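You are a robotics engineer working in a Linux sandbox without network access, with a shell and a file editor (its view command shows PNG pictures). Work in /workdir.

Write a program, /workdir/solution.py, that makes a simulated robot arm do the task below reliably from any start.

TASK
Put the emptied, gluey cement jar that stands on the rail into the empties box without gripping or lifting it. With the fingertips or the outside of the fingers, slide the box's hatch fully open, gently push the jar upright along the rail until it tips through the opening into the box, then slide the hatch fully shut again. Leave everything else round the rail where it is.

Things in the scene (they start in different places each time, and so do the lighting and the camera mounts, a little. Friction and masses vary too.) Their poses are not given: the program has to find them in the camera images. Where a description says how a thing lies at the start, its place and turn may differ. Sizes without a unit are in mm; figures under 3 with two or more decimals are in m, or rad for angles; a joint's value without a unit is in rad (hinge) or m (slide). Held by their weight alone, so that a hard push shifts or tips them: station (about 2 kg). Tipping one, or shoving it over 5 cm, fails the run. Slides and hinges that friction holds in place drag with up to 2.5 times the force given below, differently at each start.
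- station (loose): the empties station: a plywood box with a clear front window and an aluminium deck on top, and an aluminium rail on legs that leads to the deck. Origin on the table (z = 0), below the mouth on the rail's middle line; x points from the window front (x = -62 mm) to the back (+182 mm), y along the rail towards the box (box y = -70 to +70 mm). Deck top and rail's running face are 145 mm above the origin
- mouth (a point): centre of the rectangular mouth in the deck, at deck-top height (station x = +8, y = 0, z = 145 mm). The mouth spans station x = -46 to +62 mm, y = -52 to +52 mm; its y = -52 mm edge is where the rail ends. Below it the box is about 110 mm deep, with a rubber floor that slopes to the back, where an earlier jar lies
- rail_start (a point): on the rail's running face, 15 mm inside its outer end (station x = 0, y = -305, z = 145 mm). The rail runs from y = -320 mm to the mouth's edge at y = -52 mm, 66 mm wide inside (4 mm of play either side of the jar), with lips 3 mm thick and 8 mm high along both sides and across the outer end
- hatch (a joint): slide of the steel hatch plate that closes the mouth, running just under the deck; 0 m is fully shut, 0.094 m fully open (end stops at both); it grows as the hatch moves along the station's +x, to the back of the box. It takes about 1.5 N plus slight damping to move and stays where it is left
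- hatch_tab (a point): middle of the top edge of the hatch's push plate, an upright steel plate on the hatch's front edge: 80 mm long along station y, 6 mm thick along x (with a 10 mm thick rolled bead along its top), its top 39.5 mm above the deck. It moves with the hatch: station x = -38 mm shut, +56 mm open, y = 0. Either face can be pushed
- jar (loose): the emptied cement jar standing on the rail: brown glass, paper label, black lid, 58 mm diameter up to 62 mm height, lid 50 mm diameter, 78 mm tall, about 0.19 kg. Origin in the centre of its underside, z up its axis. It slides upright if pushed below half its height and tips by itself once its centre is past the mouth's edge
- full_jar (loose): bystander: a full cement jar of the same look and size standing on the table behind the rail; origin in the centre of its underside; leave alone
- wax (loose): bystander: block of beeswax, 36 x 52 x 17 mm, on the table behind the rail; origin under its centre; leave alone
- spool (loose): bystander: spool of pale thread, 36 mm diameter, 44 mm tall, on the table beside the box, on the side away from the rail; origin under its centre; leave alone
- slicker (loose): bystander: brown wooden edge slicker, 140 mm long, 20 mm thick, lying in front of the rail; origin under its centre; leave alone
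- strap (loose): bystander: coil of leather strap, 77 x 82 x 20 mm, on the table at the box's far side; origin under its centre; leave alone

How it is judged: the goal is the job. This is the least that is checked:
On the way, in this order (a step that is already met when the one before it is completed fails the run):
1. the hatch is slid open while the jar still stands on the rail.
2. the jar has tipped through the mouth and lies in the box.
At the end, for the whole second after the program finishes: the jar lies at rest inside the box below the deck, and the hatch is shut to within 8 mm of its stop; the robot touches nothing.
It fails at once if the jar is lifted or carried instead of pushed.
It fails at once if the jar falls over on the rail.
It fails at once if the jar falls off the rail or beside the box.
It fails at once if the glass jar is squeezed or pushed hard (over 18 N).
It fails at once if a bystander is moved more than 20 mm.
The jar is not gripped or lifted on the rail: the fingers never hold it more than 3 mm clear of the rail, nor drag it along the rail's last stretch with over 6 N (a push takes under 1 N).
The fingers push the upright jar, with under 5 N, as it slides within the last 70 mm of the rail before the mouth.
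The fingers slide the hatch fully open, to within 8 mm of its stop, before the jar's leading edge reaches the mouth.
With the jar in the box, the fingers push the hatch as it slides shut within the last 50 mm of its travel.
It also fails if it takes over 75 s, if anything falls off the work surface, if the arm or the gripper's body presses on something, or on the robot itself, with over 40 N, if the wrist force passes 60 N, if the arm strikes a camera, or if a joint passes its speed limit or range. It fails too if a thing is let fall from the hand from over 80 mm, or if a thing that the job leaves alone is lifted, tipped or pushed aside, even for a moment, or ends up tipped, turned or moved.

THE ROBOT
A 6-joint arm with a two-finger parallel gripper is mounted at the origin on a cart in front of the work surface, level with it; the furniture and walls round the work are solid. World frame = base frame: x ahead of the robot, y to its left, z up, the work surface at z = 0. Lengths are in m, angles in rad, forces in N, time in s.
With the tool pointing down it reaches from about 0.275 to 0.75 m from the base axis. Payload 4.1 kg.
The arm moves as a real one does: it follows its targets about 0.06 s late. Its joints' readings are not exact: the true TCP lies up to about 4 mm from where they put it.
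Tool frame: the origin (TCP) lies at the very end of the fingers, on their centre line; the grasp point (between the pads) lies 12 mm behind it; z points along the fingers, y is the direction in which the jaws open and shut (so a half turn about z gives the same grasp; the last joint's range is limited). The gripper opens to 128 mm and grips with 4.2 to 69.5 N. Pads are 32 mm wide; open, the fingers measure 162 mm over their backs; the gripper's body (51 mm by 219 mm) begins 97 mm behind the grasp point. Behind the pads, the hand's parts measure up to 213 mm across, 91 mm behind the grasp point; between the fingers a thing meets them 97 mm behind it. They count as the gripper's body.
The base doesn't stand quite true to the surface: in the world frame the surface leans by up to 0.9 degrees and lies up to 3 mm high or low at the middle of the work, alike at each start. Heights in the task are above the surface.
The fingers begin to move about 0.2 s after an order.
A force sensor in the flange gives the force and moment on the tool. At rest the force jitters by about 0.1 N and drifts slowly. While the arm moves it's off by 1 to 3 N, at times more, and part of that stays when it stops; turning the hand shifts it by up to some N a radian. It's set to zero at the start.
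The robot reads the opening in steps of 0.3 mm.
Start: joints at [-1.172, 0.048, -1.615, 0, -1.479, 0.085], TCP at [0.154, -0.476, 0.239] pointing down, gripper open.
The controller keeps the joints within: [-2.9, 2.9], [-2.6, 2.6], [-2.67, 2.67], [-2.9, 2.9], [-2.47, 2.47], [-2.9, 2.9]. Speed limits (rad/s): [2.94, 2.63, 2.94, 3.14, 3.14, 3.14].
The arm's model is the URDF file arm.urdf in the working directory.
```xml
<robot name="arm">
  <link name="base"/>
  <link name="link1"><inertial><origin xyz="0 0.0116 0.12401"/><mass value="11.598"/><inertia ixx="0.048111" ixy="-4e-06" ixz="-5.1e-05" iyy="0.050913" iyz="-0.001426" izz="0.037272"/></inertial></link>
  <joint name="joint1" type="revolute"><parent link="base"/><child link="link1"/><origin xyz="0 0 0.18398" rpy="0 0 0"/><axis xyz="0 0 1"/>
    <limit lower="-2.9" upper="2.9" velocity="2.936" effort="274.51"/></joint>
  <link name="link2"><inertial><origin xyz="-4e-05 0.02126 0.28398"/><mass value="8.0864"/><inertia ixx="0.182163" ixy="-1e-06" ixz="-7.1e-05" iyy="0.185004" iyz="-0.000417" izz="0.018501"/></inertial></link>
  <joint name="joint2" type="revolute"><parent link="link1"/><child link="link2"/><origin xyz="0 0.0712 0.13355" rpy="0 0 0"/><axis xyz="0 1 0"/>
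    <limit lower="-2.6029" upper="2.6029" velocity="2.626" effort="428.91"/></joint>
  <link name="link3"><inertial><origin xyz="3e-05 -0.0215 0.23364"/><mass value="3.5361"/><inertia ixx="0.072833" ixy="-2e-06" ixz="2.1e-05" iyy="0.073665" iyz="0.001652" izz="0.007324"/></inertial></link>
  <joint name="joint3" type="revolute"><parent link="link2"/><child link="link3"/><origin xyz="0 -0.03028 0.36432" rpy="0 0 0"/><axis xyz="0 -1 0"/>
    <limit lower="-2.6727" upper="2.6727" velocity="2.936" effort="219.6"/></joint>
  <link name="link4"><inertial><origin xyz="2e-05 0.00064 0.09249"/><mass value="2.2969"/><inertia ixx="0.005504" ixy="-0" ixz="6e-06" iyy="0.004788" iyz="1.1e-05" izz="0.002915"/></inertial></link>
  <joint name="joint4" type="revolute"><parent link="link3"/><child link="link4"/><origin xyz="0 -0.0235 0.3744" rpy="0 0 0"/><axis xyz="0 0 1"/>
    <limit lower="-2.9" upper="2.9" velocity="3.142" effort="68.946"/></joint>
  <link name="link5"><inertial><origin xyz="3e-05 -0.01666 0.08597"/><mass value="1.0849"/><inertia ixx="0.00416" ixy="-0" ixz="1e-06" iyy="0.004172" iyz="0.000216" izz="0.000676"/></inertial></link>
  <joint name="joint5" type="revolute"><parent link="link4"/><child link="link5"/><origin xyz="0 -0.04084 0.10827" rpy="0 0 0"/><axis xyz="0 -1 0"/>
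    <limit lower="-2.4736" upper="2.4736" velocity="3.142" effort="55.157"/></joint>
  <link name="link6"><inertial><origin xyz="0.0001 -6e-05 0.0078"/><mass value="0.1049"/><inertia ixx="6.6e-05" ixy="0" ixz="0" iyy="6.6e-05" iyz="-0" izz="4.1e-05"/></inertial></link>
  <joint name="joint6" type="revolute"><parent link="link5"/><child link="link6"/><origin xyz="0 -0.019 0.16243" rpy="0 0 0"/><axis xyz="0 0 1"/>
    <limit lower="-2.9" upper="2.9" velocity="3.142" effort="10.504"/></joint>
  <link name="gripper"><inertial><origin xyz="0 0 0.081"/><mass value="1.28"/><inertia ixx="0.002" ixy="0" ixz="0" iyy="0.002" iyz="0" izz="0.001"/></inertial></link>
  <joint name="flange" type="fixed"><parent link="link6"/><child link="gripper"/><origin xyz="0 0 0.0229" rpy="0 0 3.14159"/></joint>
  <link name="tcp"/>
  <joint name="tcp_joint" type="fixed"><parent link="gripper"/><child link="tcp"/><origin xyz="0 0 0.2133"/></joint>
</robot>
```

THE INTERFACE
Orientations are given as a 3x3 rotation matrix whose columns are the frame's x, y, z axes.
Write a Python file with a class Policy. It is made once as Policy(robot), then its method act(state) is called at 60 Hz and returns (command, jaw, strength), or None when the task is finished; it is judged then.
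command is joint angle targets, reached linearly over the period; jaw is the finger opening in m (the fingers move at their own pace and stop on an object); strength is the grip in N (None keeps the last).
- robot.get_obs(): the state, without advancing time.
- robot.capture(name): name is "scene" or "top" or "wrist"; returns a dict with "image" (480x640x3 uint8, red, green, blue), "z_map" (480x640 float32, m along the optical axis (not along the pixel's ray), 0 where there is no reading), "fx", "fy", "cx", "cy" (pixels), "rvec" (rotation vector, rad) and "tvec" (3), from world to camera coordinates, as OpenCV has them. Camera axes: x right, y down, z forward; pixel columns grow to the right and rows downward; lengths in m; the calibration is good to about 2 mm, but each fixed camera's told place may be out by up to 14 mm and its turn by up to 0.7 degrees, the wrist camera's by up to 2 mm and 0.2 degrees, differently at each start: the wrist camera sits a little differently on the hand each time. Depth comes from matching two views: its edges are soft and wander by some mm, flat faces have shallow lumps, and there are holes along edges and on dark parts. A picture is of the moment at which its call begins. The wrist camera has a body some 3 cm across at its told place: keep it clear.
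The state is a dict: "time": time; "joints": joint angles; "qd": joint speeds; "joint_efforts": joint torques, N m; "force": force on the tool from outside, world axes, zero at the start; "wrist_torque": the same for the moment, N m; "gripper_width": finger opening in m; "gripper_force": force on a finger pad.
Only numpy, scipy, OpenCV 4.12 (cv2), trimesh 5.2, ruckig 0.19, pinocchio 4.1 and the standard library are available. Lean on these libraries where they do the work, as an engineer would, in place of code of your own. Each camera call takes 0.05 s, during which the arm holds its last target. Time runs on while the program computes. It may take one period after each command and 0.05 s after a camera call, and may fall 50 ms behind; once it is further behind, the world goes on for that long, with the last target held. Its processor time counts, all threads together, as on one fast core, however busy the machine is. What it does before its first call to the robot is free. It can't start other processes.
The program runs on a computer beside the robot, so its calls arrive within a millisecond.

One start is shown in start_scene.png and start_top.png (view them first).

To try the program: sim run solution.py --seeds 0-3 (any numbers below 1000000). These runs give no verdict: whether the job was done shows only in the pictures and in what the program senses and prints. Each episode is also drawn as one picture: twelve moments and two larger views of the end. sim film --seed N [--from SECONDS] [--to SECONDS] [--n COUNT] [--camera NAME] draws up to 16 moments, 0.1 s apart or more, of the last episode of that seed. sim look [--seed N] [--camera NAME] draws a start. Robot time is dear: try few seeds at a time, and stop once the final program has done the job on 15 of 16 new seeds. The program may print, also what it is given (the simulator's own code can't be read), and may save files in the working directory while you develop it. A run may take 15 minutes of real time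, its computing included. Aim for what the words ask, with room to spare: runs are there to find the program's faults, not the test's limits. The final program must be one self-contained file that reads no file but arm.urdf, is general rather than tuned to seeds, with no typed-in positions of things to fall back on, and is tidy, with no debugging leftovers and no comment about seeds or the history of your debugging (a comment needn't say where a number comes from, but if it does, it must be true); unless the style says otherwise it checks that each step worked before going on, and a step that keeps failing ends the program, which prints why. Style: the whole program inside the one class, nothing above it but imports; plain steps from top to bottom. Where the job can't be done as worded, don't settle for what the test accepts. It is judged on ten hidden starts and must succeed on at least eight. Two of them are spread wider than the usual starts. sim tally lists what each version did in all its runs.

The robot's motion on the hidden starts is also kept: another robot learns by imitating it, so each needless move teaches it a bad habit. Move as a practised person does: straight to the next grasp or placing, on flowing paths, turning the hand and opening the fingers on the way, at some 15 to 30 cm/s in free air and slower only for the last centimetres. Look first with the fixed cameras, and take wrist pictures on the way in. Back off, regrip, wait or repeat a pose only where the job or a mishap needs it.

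View /workdir/start_scene.png

View /workdir/start_top.png

```bash
cd /workdir; ls -la; cat arm.urdf | head -60; sim --help; sim run --help; sim film --help; sim look --help; nproc; python3 -c "import matplotlib; print(matplotlib.__version__)"
```

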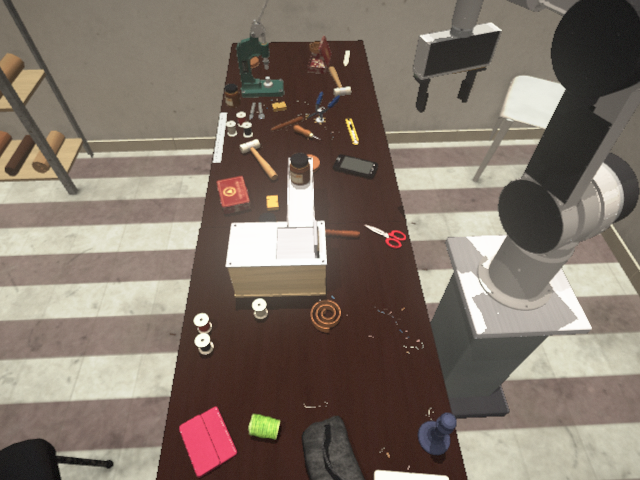

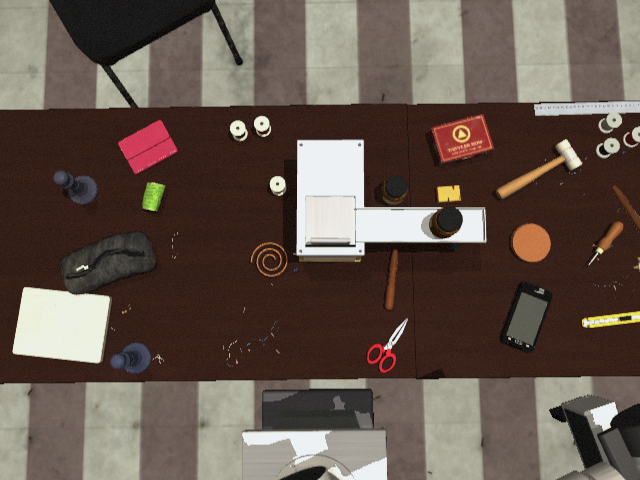

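```text
total 928
drwxr-xr-x  3 agent agent   4096 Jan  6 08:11 .
drwxr-xr-x 23 root  root    4096 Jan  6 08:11 ..
-rw-r--r--  1 agent agent   3057 Jan  1  1970 arm.urdf
drwxr-xr-x  2 agent agent   4096 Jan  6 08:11 pics
-rw-r--r--  1 agent agent 440092 Jan  1  1970 start_scene.png
-rw-r--r--  1 agent agent 491330 Jan  1  1970 start_top.png
<robot name="arm">
  <link name="base"/>
  <link name="link1"><inertial><origin xyz="0 0.0116 0.12401"/><mass value="11.598"/><inertia ixx="0.048111" ixy="-4e-06" ixz="-5.1e-05" iyy="0.050913" iyz="-0.001426" izz="0.037272"/></inertial></link>
  <joint name="joint1" type="revolute"><parent link="base"/><child link="link1"/><origin xyz="0 0 0.18398" rpy="0 0 0"/><axis xyz="0 0 1"/>
    <limit lower="-2.9" upper="2.9" velocity="2.936" effort="274.51"/></joint>
  <link name="link2"><inertial><origin xyz="-4e-05 0.02126 0.28398"/><mass value="8.0864"/><inertia ixx="0.182163" ixy="-1e-06" ixz="-7.1e-05" iyy="0.185004" iyz="-0.000417" izz="0.018501"/></inertial></link>
  <joint name="joint2" type="revolute"><parent link="link1"/><child link="link2"/><origin xyz="0 0.0712 0.13355" rpy="0 0 0"/><axis xyz="0 1 0"/>
    <limit lower="-2.6029" upper="2.6029" velocity="2.626" effort="428.91"/></joint>
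  <link name="link3"><inertial><origin xyz="3e-05 -0.0215 0.23364"/><mass value="3.5361"/><inertia ixx="0.072833" ixy="-2e-06" ixz="2.1e-05" iyy="0.073665" iyz="0.001652" izz="0.007324"/></inertial></link>
  <joint name="joint3" type="revolute"><parent link="link2"/><child link="link3"/><origin xyz="0 -0.03028 0.36432" rpy="0 0 0"/><axis xyz="0 -1 0"/>
    <limit lower="-2.6727" upper="2.6727" velocity="2.936" effort="219.6"/></joint>
  <link name="link4"><inertial><origin xyz="2e-05 0.00064 0.09249"/><mass value="2.2969"/><inertia ixx="0.005504" ixy="-0" ixz="6e-06" iyy="0.004788" iyz="1.1e-05" izz="0.002915"/></inertial></link>
  <joint name="joint4" type="revolute"><parent link="link3"/><child link="link4"/><origin xyz="0 -0.0235 0.3744" rpy="0 0 0"/><axis xyz="0 0 1"/>
    <limit lower="-2.9" upper="2.9" velocity="3.142" effort="68.946"/></joint>
  <link name="link5"><inertial><origin xyz="3e-05 -0.01666 0.08597"/><mass value="1.0849"/><inertia ixx="0.00416" ixy="-0" ixz="1e-06" iyy="0.004172" iyz="0.000216" izz="0.000676"/></inertial></link>
  <joint name="joint5" type="revolute"><parent link="link4"/><child link="link5"/><origin xyz="0 -0.04084 0.10827" rpy="0 0 0"/><axis xyz="0 -1 0"/>
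    <limit lower="-2.4736" upper="2.4736" velocity="3.142" effort="55.157"/></joint>
  <link name="link6"><inertial><origin xyz="0.0001 -6e-05 0.0078"/><mass value="0.1049"/><inertia ixx="6.6e-05" ixy="0" ixz="0" iyy="6.6e-05" iyz="-0" izz="4.1e-05"/></inertial></link>
  <joint name="joint6" type="revolute"><parent link="link5"/><child link="link6"/><origin xyz="0 -0.019 0.16243" rpy="0 0 0"/><axis xyz="0 0 1"/>
    <limit lower="-2.9" upper="2.9" velocity="3.142" effort="10.504"/></joint>
  <link name="gripper"><inertial><origin xyz="0 0 0.081"/><mass value="1.28"/><inertia ixx="0.002" ixy="0" ixz="0" iyy="0.002" iyz="0" izz="0.001"/></inertial></link>
  <joint name="flange" type="fixed"><parent link="link6"/><child link="gripper"/><origin xyz="0 0 0.0229" rpy="0 0 3.14159"/></joint>
  <link name="tcp"/>
  <joint name="tcp_joint" type="fixed"><parent link="gripper"/><child link="tcp"/><origin xyz="0 0 0.2133"/></joint>
</robot>usage: sim [-h] {run,look,film,tally} ...

positional arguments:
  {run,look,film,tally}

options:
  -h, --help            show this help message and exit
usage: sim run [-h] [--seeds SEEDS] [--film] program

positional arguments:
  program

options:
  -h, --help     show this help message and exit
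  --seeds SEEDS
  --film
usage: sim film [-h] [--seed SEED] [--from START] [--to STOP] [--n N]
                [--camera CAMERA]

options:
  -h, --help       show this help message and exit
  --seed SEED
  --from START
  --to STOP
  --n N
  --camera CAMERA
usage: sim look [-h] [--seed SEED] [--camera CAMERA]

options:
  -h, --help       show this help message and exit
  --seed SEED
  --camera CAMERA
4
Traceback (most recent call last):
  File "<string>", line 1, in <module>
    import matplotlib; print(matplotlib.__version__)
    ^^^^^^^^^^^^^^^^^
ModuleNotFoundError: No module named 'matplotlib'
```

```bash
cd /workdir; mkdir -p dev data; cat > dev/grab.py <<'E'
import pickle, os, numpy as np
class Policy:
    def __init__(s, robot):
        d={n:robot.capture(n) for n in ("scene","top","wrist")}
        d['obs']=robot.get_obs()
        k=len(os.listdir('data'))
        pickle.dump(d,open(f'data/g{k}.pkl','wb'))
        print(k,d['obs'])
        for n in ("scene","top","wrist"): print(n,{a:b for a,b in d[n].items() if a not in('image','z_map')})
    def act(s,st): return None
E
sim run dev/grab.py --seeds 0-5; ls data pics
```

```text
seed 0: ran (1.45 s)
  peaks (forces smoothed over 0.04 s; joint_speed as a share of its limit): {'wrist_N': 0.06, 'joint_speed': 0.0}
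  printed:
    3 {'time': 0.15, 'joints': array([-1.17211008e+00,  4.81904431e-02, -1.61560920e+00,  7.18191209e-05,
           -1.47894250e+00,  8.49009425e-02]), 'qd': array([ 1.27946829e-05,  1.38714086e-04,  5.94075455e-04, -7.35483289e-04,
           -1.13417458e-03,  6.17152637e-04]), 'joint_efforts': array([ 5.85904038e-01, -3.69314472e+01,  3.02760674e+01, -1.36463158e+00,
            4.54862256e-02, -3.14984300e-02]), 'force': array([ 0.00362953,  0.10736538, -0.06613324]), 'wrist_torque': array([ 0.0017268 , -0.01029488,  0.00332266]), 'gripper_force': 0.0, 'gripper_width': 0.1284}
    scene {'fx': 411.84116505928995, 'fy': 411.84116505928995, 'cx': 317.11412423634164, 'cy': 244.20610341978542, 'rvec': array([ 0.1451131 ,  2.93262027, -1.00749302]), 'tvec': array([0.52100358, 0.07136868, 1.12689831])}
    top {'fx': 628.0937187680311, 'fy': 628.0937187680311, 'cx': 319.513298628355, 'cy': 235.9884235672318, 'rvec': array([ 2.17208291, -2.17769016,  0.11554421]), 'tvec': array([-0.0082964 ,  0.57237796,  1.39286807])}
    wrist {'fx': 360.4679769792602, 'fy': 360.4679769792602, 'cx': 322.8566587186408, 'cy': 236.74204462072126, 'rvec': array([-0.47862807,  3.03963189,  0.38995242]), 'tvec': array([0.0119106 , 0.44912069, 0.56357335])}
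seed 1: ran (1.45 s)
  peaks (forces smoothed over 0.04 s; joint_speed as a share of its limit): {'wrist_N': 0.06, 'joint_speed': 0.0}
  printed:
    0 {'time': 0.15, 'joints': array([-1.17210765e+00,  4.81894581e-02, -1.61561129e+00,  8.28641000e-05,
           -1.47894367e+00,  8.49007346e-02]), 'qd': array([-0.00027011,  0.0011245 , -0.0003042 , -0.00097228, -0.00122355,
           -0.00050293]), 'joint_efforts': array([ 4.86948928e-01, -3.69701791e+01,  3.02866155e+01, -1.44125756e+00,
            4.73318973e-02, -1.60234103e-03]), 'force': array([ 0.11816305, -0.00939757,  0.03270622]), 'wrist_torque': array([ 0.00956782, -0.00284296,  0.00890715]), 'gripper_force': 0.0, 'gripper_width': 0.1284}
    scene {'fx': 411.84116505928995, 'fy': 411.84116505928995, 'cx': 317.11412423634164, 'cy': 244.20610341978542, 'rvec': array([ 0.04640221,  2.95829132, -0.99181399]), 'tvec': array([0.57525278, 0.06500535, 1.11761038])}
    top {'fx': 628.0937187680311, 'fy': 628.0937187680311, 'cx': 319.513298628355, 'cy': 235.9884235672318, 'rvec': array([ 2.16650904, -2.20734401,  0.08918863]), 'tvec': array([-0.00728141,  0.52810504,  1.39623728])}
    wrist {'fx': 360.4679769792602, 'fy': 360.4679769792602, 'cx': 322.8566587186408, 'cy': 236.74204462072126, 'rvec': array([-0.47862807,  3.03963189,  0.38995242]), 'tvec': array([0.01190912, 0.44912013, 0.56357494])}
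seed 2: ran (1.45 s)
  peaks (forces smoothed over 0.04 s; joint_speed as a share of its limit): {'wrist_N': 0.06, 'joint_speed': 0.0}
  printed:
    1 {'time': 0.15, 'joints': array([-1.17210311e+00,  4.81918156e-02, -1.61560567e+00,  7.17670186e-05,
           -1.47894985e+00,  8.48920340e-02]), 'qd': array([-6.01968559e-04,  5.35996750e-04,  7.70608251e-04, -1.48663502e-03,
           -7.43924177e-05,  1.87549459e-05]), 'joint_efforts': array([ 4.97947378e-01, -3.68958745e+01,  3.03392316e+01, -1.36886805e+00,
           -8.57386352e-03, -3.04682389e-02]), 'force': array([-0.08524078,  0.00211373,  0.04615703]), 'wrist_torque': array([0.00090519, 0.01293845, 0.00184324]), 'gripper_force': 0.0, 'gripper_width': 0.1284}
    scene {'fx': 411.84116505928995, 'fy': 411.84116505928995, 'cx': 317.11412423634164, 'cy': 244.20610341978542, 'rvec': array([ 0.05926209,  2.94843196, -0.99017061]), 'tvec': array([0.53615935, 0.07941622, 1.11926942])}
    top {'fx': 628.0937187680311, 'fy': 628.0937187680311, 'cx': 319.513298628355, 'cy': 235.9884235672318, 'rvec': array([ 2.13737896, -2.203967  ,  0.10762755]), 'tvec': array([-0.00252955,  0.55986249,  1.42133908])}
    wrist {'fx': 360.4679769792602, 'fy': 360.4679769792602, 'cx': 322.8566587186408, 'cy': 236.74204462072126, 'rvec': array([-0.47862807,  3.03963189,  0.38995242]), 'tvec': array([0.01190445, 0.44911771, 0.56357776])}
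seed 3: ran (1.45 s)
  peaks (forces smoothed over 0.04 s; joint_speed as a share of its limit): {'wrist_N': 0.06, 'joint_speed': 0.0}
  printed:
    2 {'time': 0.15, 'joints': array([-1.17211152e+00,  4.81937388e-02, -1.61560702e+00,  7.61552223e-05,
           -1.47893784e+00,  8.49005859e-02]), 'qd': array([-0.0002091 , -0.00027164,  0.00059257, -0.00074636, -0.0004531 ,
            0.00027461]), 'joint_efforts': array([  0.52988807, -36.90955446,  30.23215036,  -1.30150203,
             0.07159178,   0.05137014]), 'force': array([ 0.01667277, -0.06387917, -0.10793225]), 'wrist_torque': array([ 0.00404282,  0.00883873, -0.00775492]), 'gripper_force': 0.0, 'gripper_width': 0.1284}
    scene {'fx': 411.84116505928995, 'fy': 411.84116505928995, 'cx': 317.11412423634164, 'cy': 244.20610341978542, 'rvec': array([ 0.05227777,  2.93950491, -0.99878763]), 'tvec': array([0.54266686, 0.08254294, 1.133201  ])}
    top {'fx': 628.0937187680311, 'fy': 628.0937187680311, 'cx': 319.513298628355, 'cy': 235.9884235672318, 'rvec': array([ 2.1706341 , -2.19638034,  0.09785111]), 'tvec': array([-0.02272366,  0.54895274,  1.42246382])}
    wrist {'fx': 360.4679769792602, 'fy': 360.4679769792602, 'cx': 322.8566587186408, 'cy': 236.74204462072126, 'rvec': array([-0.47862807,  3.03963189,  0.38995242]), 'tvec': array([0.01190864, 0.44911948, 0.56357391])}
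seed 4: ran (1.45 s)
  peaks (forces smoothed over 0.04 s; joint_speed as a share of its limit): {'wrist_N': 0.06, 'joint_speed': 0.0}
  printed:
    5 {'time': 0.15, 'joints': array([-1.17210576e+00,  4.81920395e-02, -1.61561327e+00,  7.57330251e-05,
           -1.47894203e+00,  8.48963719e-02]), 'qd': array([ 2.45862726e-04, -2.63874774e-04, -3.56993109e-04, -8.22831204e-04,
           -9.22561900e-04,  1.51617042e-05]), 'joint_efforts': array([  0.51641288, -37.00953805,  30.29381685,  -1.39386551,
             0.09604095,  -0.05924776]), 'force': array([ 0.16503793, -0.0633593 ,  0.19668052]), 'wrist_torque': array([-0.0099972 , -0.00323246, -0.00117814]), 'gripper_force': 0.0, 'gripper_width': 0.1284}
    scene {'fx': 411.84116505928995, 'fy': 411.84116505928995, 'cx': 317.11412423634164, 'cy': 244.20610341978542, 'rvec': array([ 0.04470246,  2.9406565 , -1.00297475]), 'tvec': array([0.55177857, 0.09159527, 1.15075011])}
    top {'fx': 628.0937187680311, 'fy': 628.0937187680311, 'cx': 319.513298628355, 'cy': 235.9884235672318, 'rvec': array([ 2.13488344, -2.21624176,  0.12348724]), 'tvec': array([-0.00845163,  0.56771829,  1.37457863])}
    wrist {'fx': 360.4679769792602, 'fy': 360.4679769792602, 'cx': 322.8566587186408, 'cy': 236.74204462072126, 'rvec': array([-0.47862807,  3.03963189,  0.38995242]), 'tvec': array([0.01191011, 0.44912086, 0.56357506])}
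seed 5: ran (1.45 s)
  peaks (forces smoothed over 0.04 s; joint_speed as a share of its limit): {'wrist_N': 0.06, 'joint_speed': 0.0}
  printed:
    4 {'time': 0.15, 'joints': array([-1.17210750e+00,  4.81890424e-02, -1.61560773e+00,  7.77225932e-05,
           -1.47894574e+00,  8.48996229e-02]), 'qd': array([ 2.00837936e-04,  6.65164993e-04,  8.02440672e-04, -1.87332757e-04,
           -1.38186659e-03, -3.54989886e-05]), 'joint_efforts': array([  0.52112892, -36.9853224 ,  30.24459105,  -1.33201778,
             0.03821532,  -0.05934795]), 'force': array([-0.18236643, -0.23686586,  0.12221812]), 'wrist_torque': array([-0.00338238, -0.00432288,  0.0037984 ]), 'gripper_force': 0.0, 'gripper_width': 0.1284}
    scene {'fx': 411.84116505928995, 'fy': 411.84116505928995, 'cx': 317.11412423634164, 'cy': 244.20610341978542, 'rvec': array([ 0.03146846,  2.94488615, -1.04640118]), 'tvec': array([0.57451888, 0.10169176, 1.11946682])}
    top {'fx': 628.0937187680311, 'fy': 628.0937187680311, 'cx': 319.513298628355, 'cy': 235.9884235672318, 'rvec': array([ 2.14371496, -2.1971931 ,  0.12807835]), 'tvec': array([-0.01242229,  0.55890233,  1.40526289])}
    wrist {'fx': 360.4679769792602, 'fy': 360.4679769792602, 'cx': 322.8566587186408, 'cy': 236.74204462072126, 'rvec': array([-0.47862807,  3.03963189,  0.38995242]), 'tvec': array([0.01190528, 0.44911794, 0.56357658])}
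6 run
data:
g0.pkl
g1.pkl
g2.pkl
g3.pkl
g4.pkl
g5.pkl

pics:
```

```bash
cd /workdir; cat > dev/u.py <<'E'
import pickle, numpy as np, cv2
def cloud(c):
    z=c['z_map']; v,u=np.mgrid[:480,:640]
    P=np.stack([(u-c['cx'])/c['fx']*z,(v-c['cy'])/c['fy']*z,z],-1)
    R=cv2.Rodrigues(np.array(c['rvec'],float))[0]
    return (P-c['tvec'])@R, z>0
def campos(c):
    R=cv2.Rodrigues(np.array(c['rvec'],float))[0]; return -R.T@c['tvec'],R.T
def hm(P,ok,lo=-0.02,hi=0.26):
    im=cv2.applyColorMap(np.clip((P[...,2]-lo)/(hi-lo)*255,0,255).astype(np.uint8),cv2.COLORMAP_TURBO); im[~ok]=0; return im
E
cat > dev/v.py <<'E'
from u import *
import pinocchio as pin
rows=[]
for k in range(6):
    d=pickle.load(open(f'data/g{k}.pkl','rb'))
    c=d['top'];P,ok=cloud(c)
    c2=d['scene'];P2,ok2=cloud(c2)
    rows.append(np.vstack([c['image'][90:330,230:550,::-1],hm(P,ok)[90:330,230:550],c2['image'][100:340,140:460,::-1],hm(P2,ok2)[100:340,140:460]]))
    print(campos(c)[0],campos(c2)[0])
cv2.imwrite('pics/a.png',np.hstack(rows))
c=d['wrist'];P,ok=cloud(c)
cv2.imwrite('pics/w.png',np.hstack([c['image'][...,::-1],hm(P,ok,-.1,.4)]))
m=pin.buildModelFromUrdf('arm.urdf');dd=m.createData();pin.framesForwardKinematics(m,dd,d['obs']['joints']);T=dd.oMf[m.getFrameId('tcp')]
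print(T);p,R=campos(c);print(T.rotation.T@(p-T.translation),T.rotation.T@R)
E
python3 dev/v.py
```

View /workdir/pics/a.png

View /workdir/pics/w.png

```text
[ 0.42290594 -0.00590858  1.43162221] [0.60641504 0.60117233 0.92468754]
[ 0.41672463 -0.01700683  1.46959469] [0.57963744 0.58663578 0.93081509]
[ 0.43094729 -0.01698065  1.46262261] [0.59185986 0.60015002 0.93539672]
[0.43317516 0.0018336  1.44226307] [0.58685624 0.58048532 0.93009384]
[ 0.40402967 -0.00995788  1.45737805] [0.59754495 0.6131872  0.92766407]
[ 0.42663919 -0.00890937  1.42468998] [0.59775018 0.60865628 0.95357609]
  R =
    0.308665    -0.951171 -0.000378764
    -0.95117    -0.308666    0.0010934
 -0.00115692  2.27738e-05    -0.999999
  p =  0.154138 -0.475097  0.237965

[ 0.07717361 -0.0112699  -0.19404921] [[-1.39092757e-03 -9.67894972e-01 -2.51351126e-01]
 [ 9.99998994e-01 -1.41651656e-03 -7.91200628e-05]
 [-2.79463121e-04 -2.51350983e-01  9.67895968e-01]]
```

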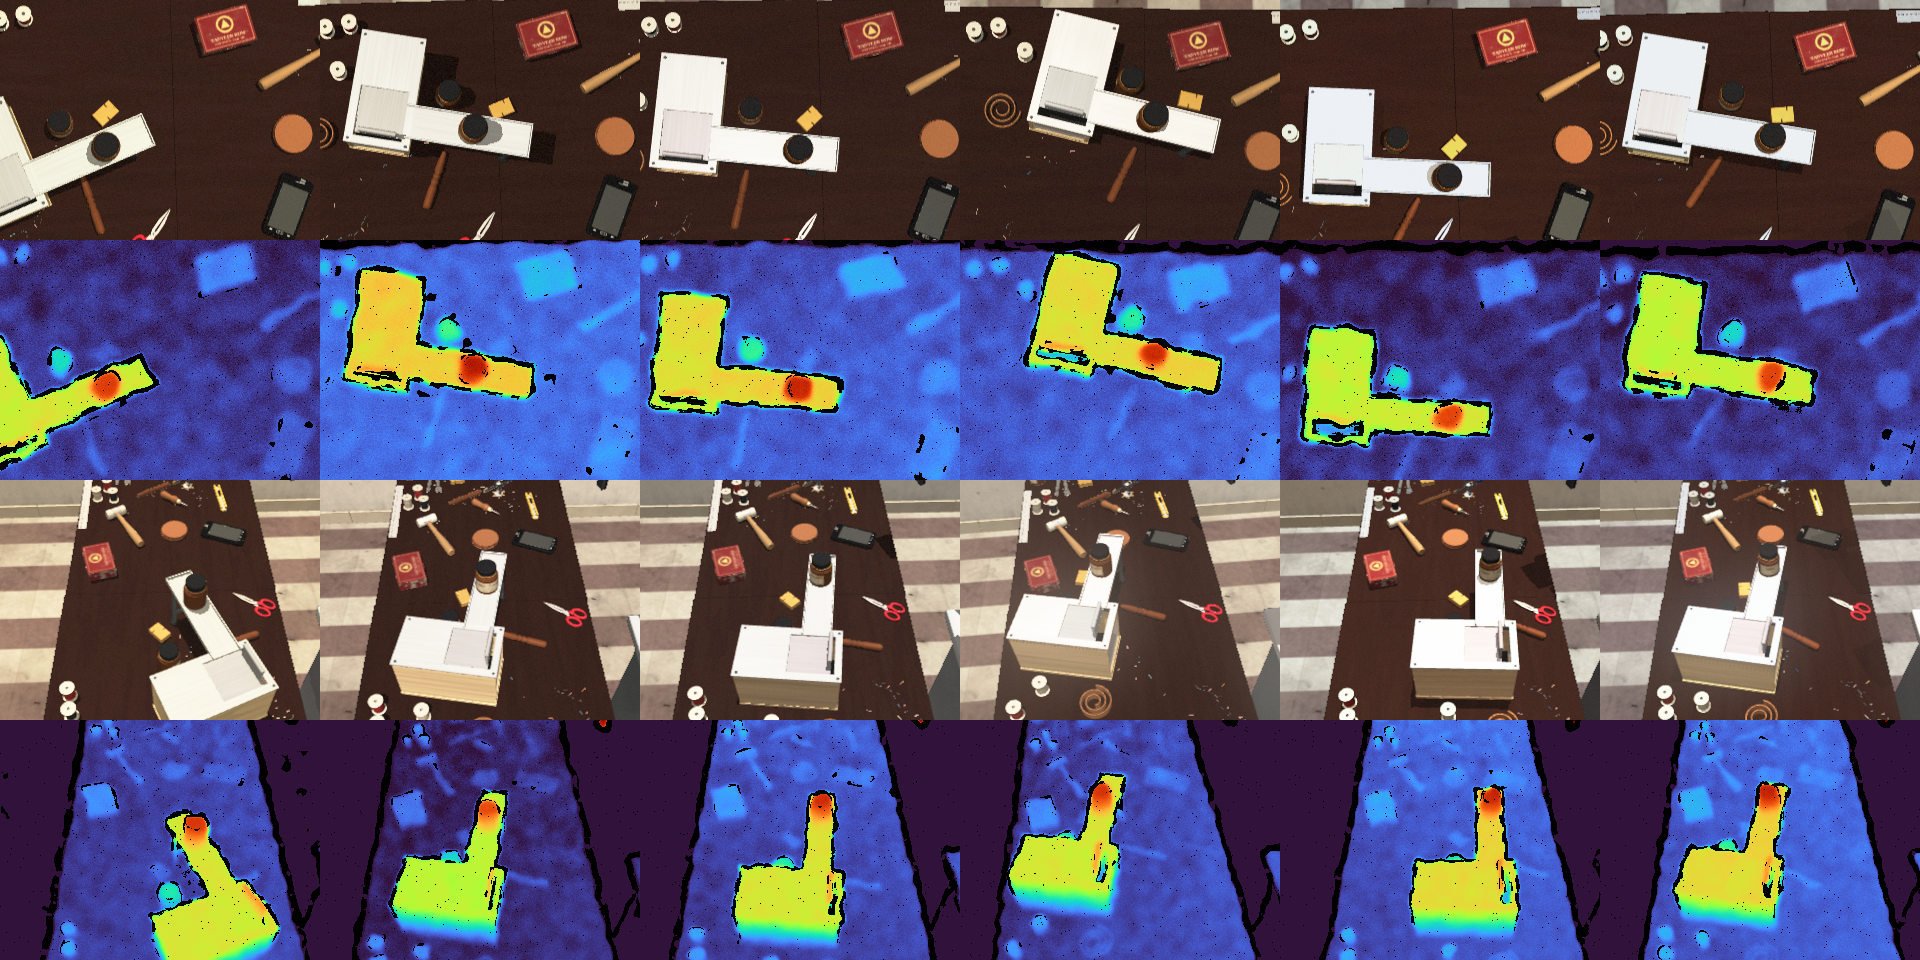

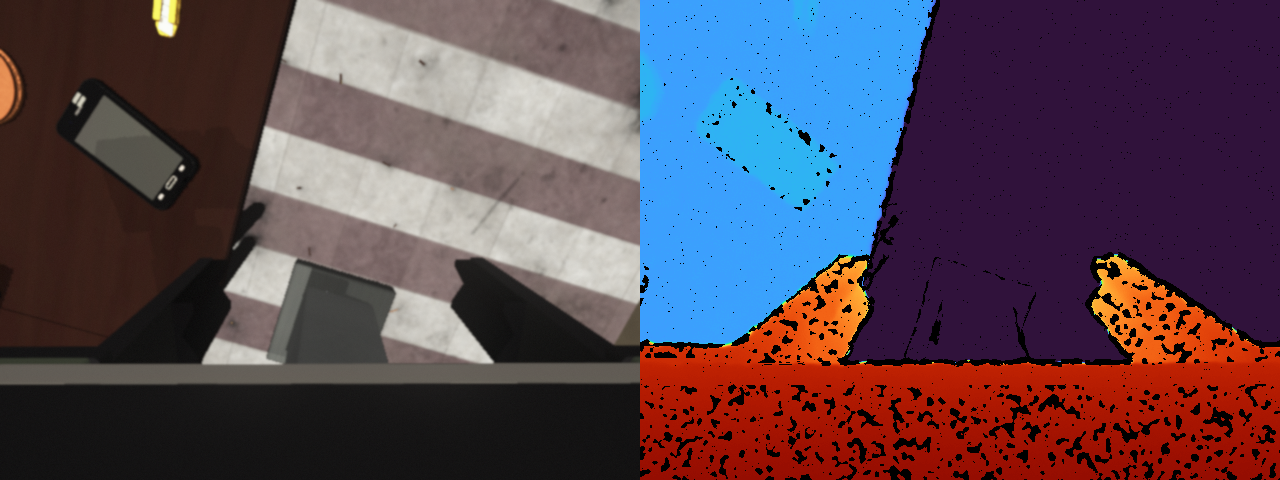

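```bash
cd /workdir; cat > dev/grab2.py <<'E'
import pickle, os, numpy as np, pinocchio as pin
from scipy.spatial.transform import Rotation as Ro
class Policy:
    def __init__(s, robot):
        s.r=robot; s.m=pin.buildModelFromUrdf('arm.urdf'); s.d=s.m.createData(); s.f=s.m.getFrameId('tcp')
        s.q=robot.get_obs()['joints'].copy(); s.g=s.run(); s.out=[]
    def ik(s,p,R):
        q=s.q.copy()
        for i in range(100):
            J=pin.computeFrameJacobian(s.m,s.d,q,s.f,pin.LOCAL_WORLD_ALIGNED); pin.framesForwardKinematics(s.m,s.d,q); T=s.d.oMf[s.f]
            e=np.r_[p-T.translation,pin.log3(R@T.rotation.T)]
            dq=np.linalg.solve(J.T@J+1e-4*np.eye(6),J.T@e); q+=dq*min(1,0.2/max(1e-9,abs(dq).max()))
        return q
    def go(s,p,yaw,tilt=0,T=1.5):
        R=(Ro.from_euler('x',tilt)*Ro.from_euler('z',yaw)*Ro.from_euler('x',np.pi)).as_matrix()
        q0=s.q.copy(); q1=s.ik(np.array(p),R); print(q1.round(2))
        for u in np.linspace(0,1,int(T*60)):
            s.q=q0+(q1-q0)*u**3*(10-15*u+6*u*u); yield s.q,0.0,20
        for i in range(15): yield s.q,0.0,20
        d={n:s.r.capture(n) for n in ("scene","top","wrist")}; d['obs']=s.r.get_obs(); s.out.append(d); print(d['obs']['force'],d['obs']['gripper_width'])
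    def run(s):
        yield from s.go([.42,-.12,.32],0,T=2)
        yield from s.go([.44,.03,.30],0,T=1)
        yield from s.go([.55,.33,.58],0,.7,T=2)
        yield from s.go([.55,.33,.58],-1.57,.7)
        pickle.dump(s.out,open('data/h.pkl','wb'))
    def act(s,st): return next(s.g,None)
E
sim run dev/grab2.py --seeds 0; cat > dev/v2.py <<'E'
from u import *
o=pickle.load(open('data/h.pkl','rb'))
r=[]
for d in o[:2]:
    c=d['wrist'];P,ok=cloud(c); r.append(np.hstack([c['image'][...,::-1],hm(P,ok,.1,.24)]))
r.append(np.hstack([(255*(o[i]['scene']['image'][...,::-1]/255)**.5).astype(np.uint8) for i in (2,3)]))
cv2.imwrite('pics/b.png',np.vstack(r))
E
python3 dev/v2.py; ls pics . 
```

View /workdir/pics/b.png

```text
seed 0: ran (9.4 s)
  peaks (forces smoothed over 0.04 s; joint_speed as a share of its limit): {'wrist_N': 1.4, 'joint_speed': 0.63}
  printed:
    [-0.18 -0.13 -1.62 -0.   -1.65 -0.18]
    [-11.92894765  -4.51558446  -1.3124222 ] 0.0006
    [ 0.16 -0.12 -1.65 -0.   -1.61  0.16]
    [-12.06032714  -5.03425943  -0.99818705] 0.0006
    [ 0.18  0.35 -0.65  0.73 -1.89  0.51]
    [-11.06580716  -5.56768728   2.79301534] 0.0006
    [ 0.18  0.35 -0.65  0.73 -1.89  2.08]
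    [ 3.9228466  -1.67569254  5.85327629] 0.0006
seed 0 drawn, picture: /workdir/pics/film_7_0.png
1 run
.:
arm.urdf
data
dev
pics
start_scene.png
start_top.png

pics:
a.png
b.png
film_7_0.png
w.png
```

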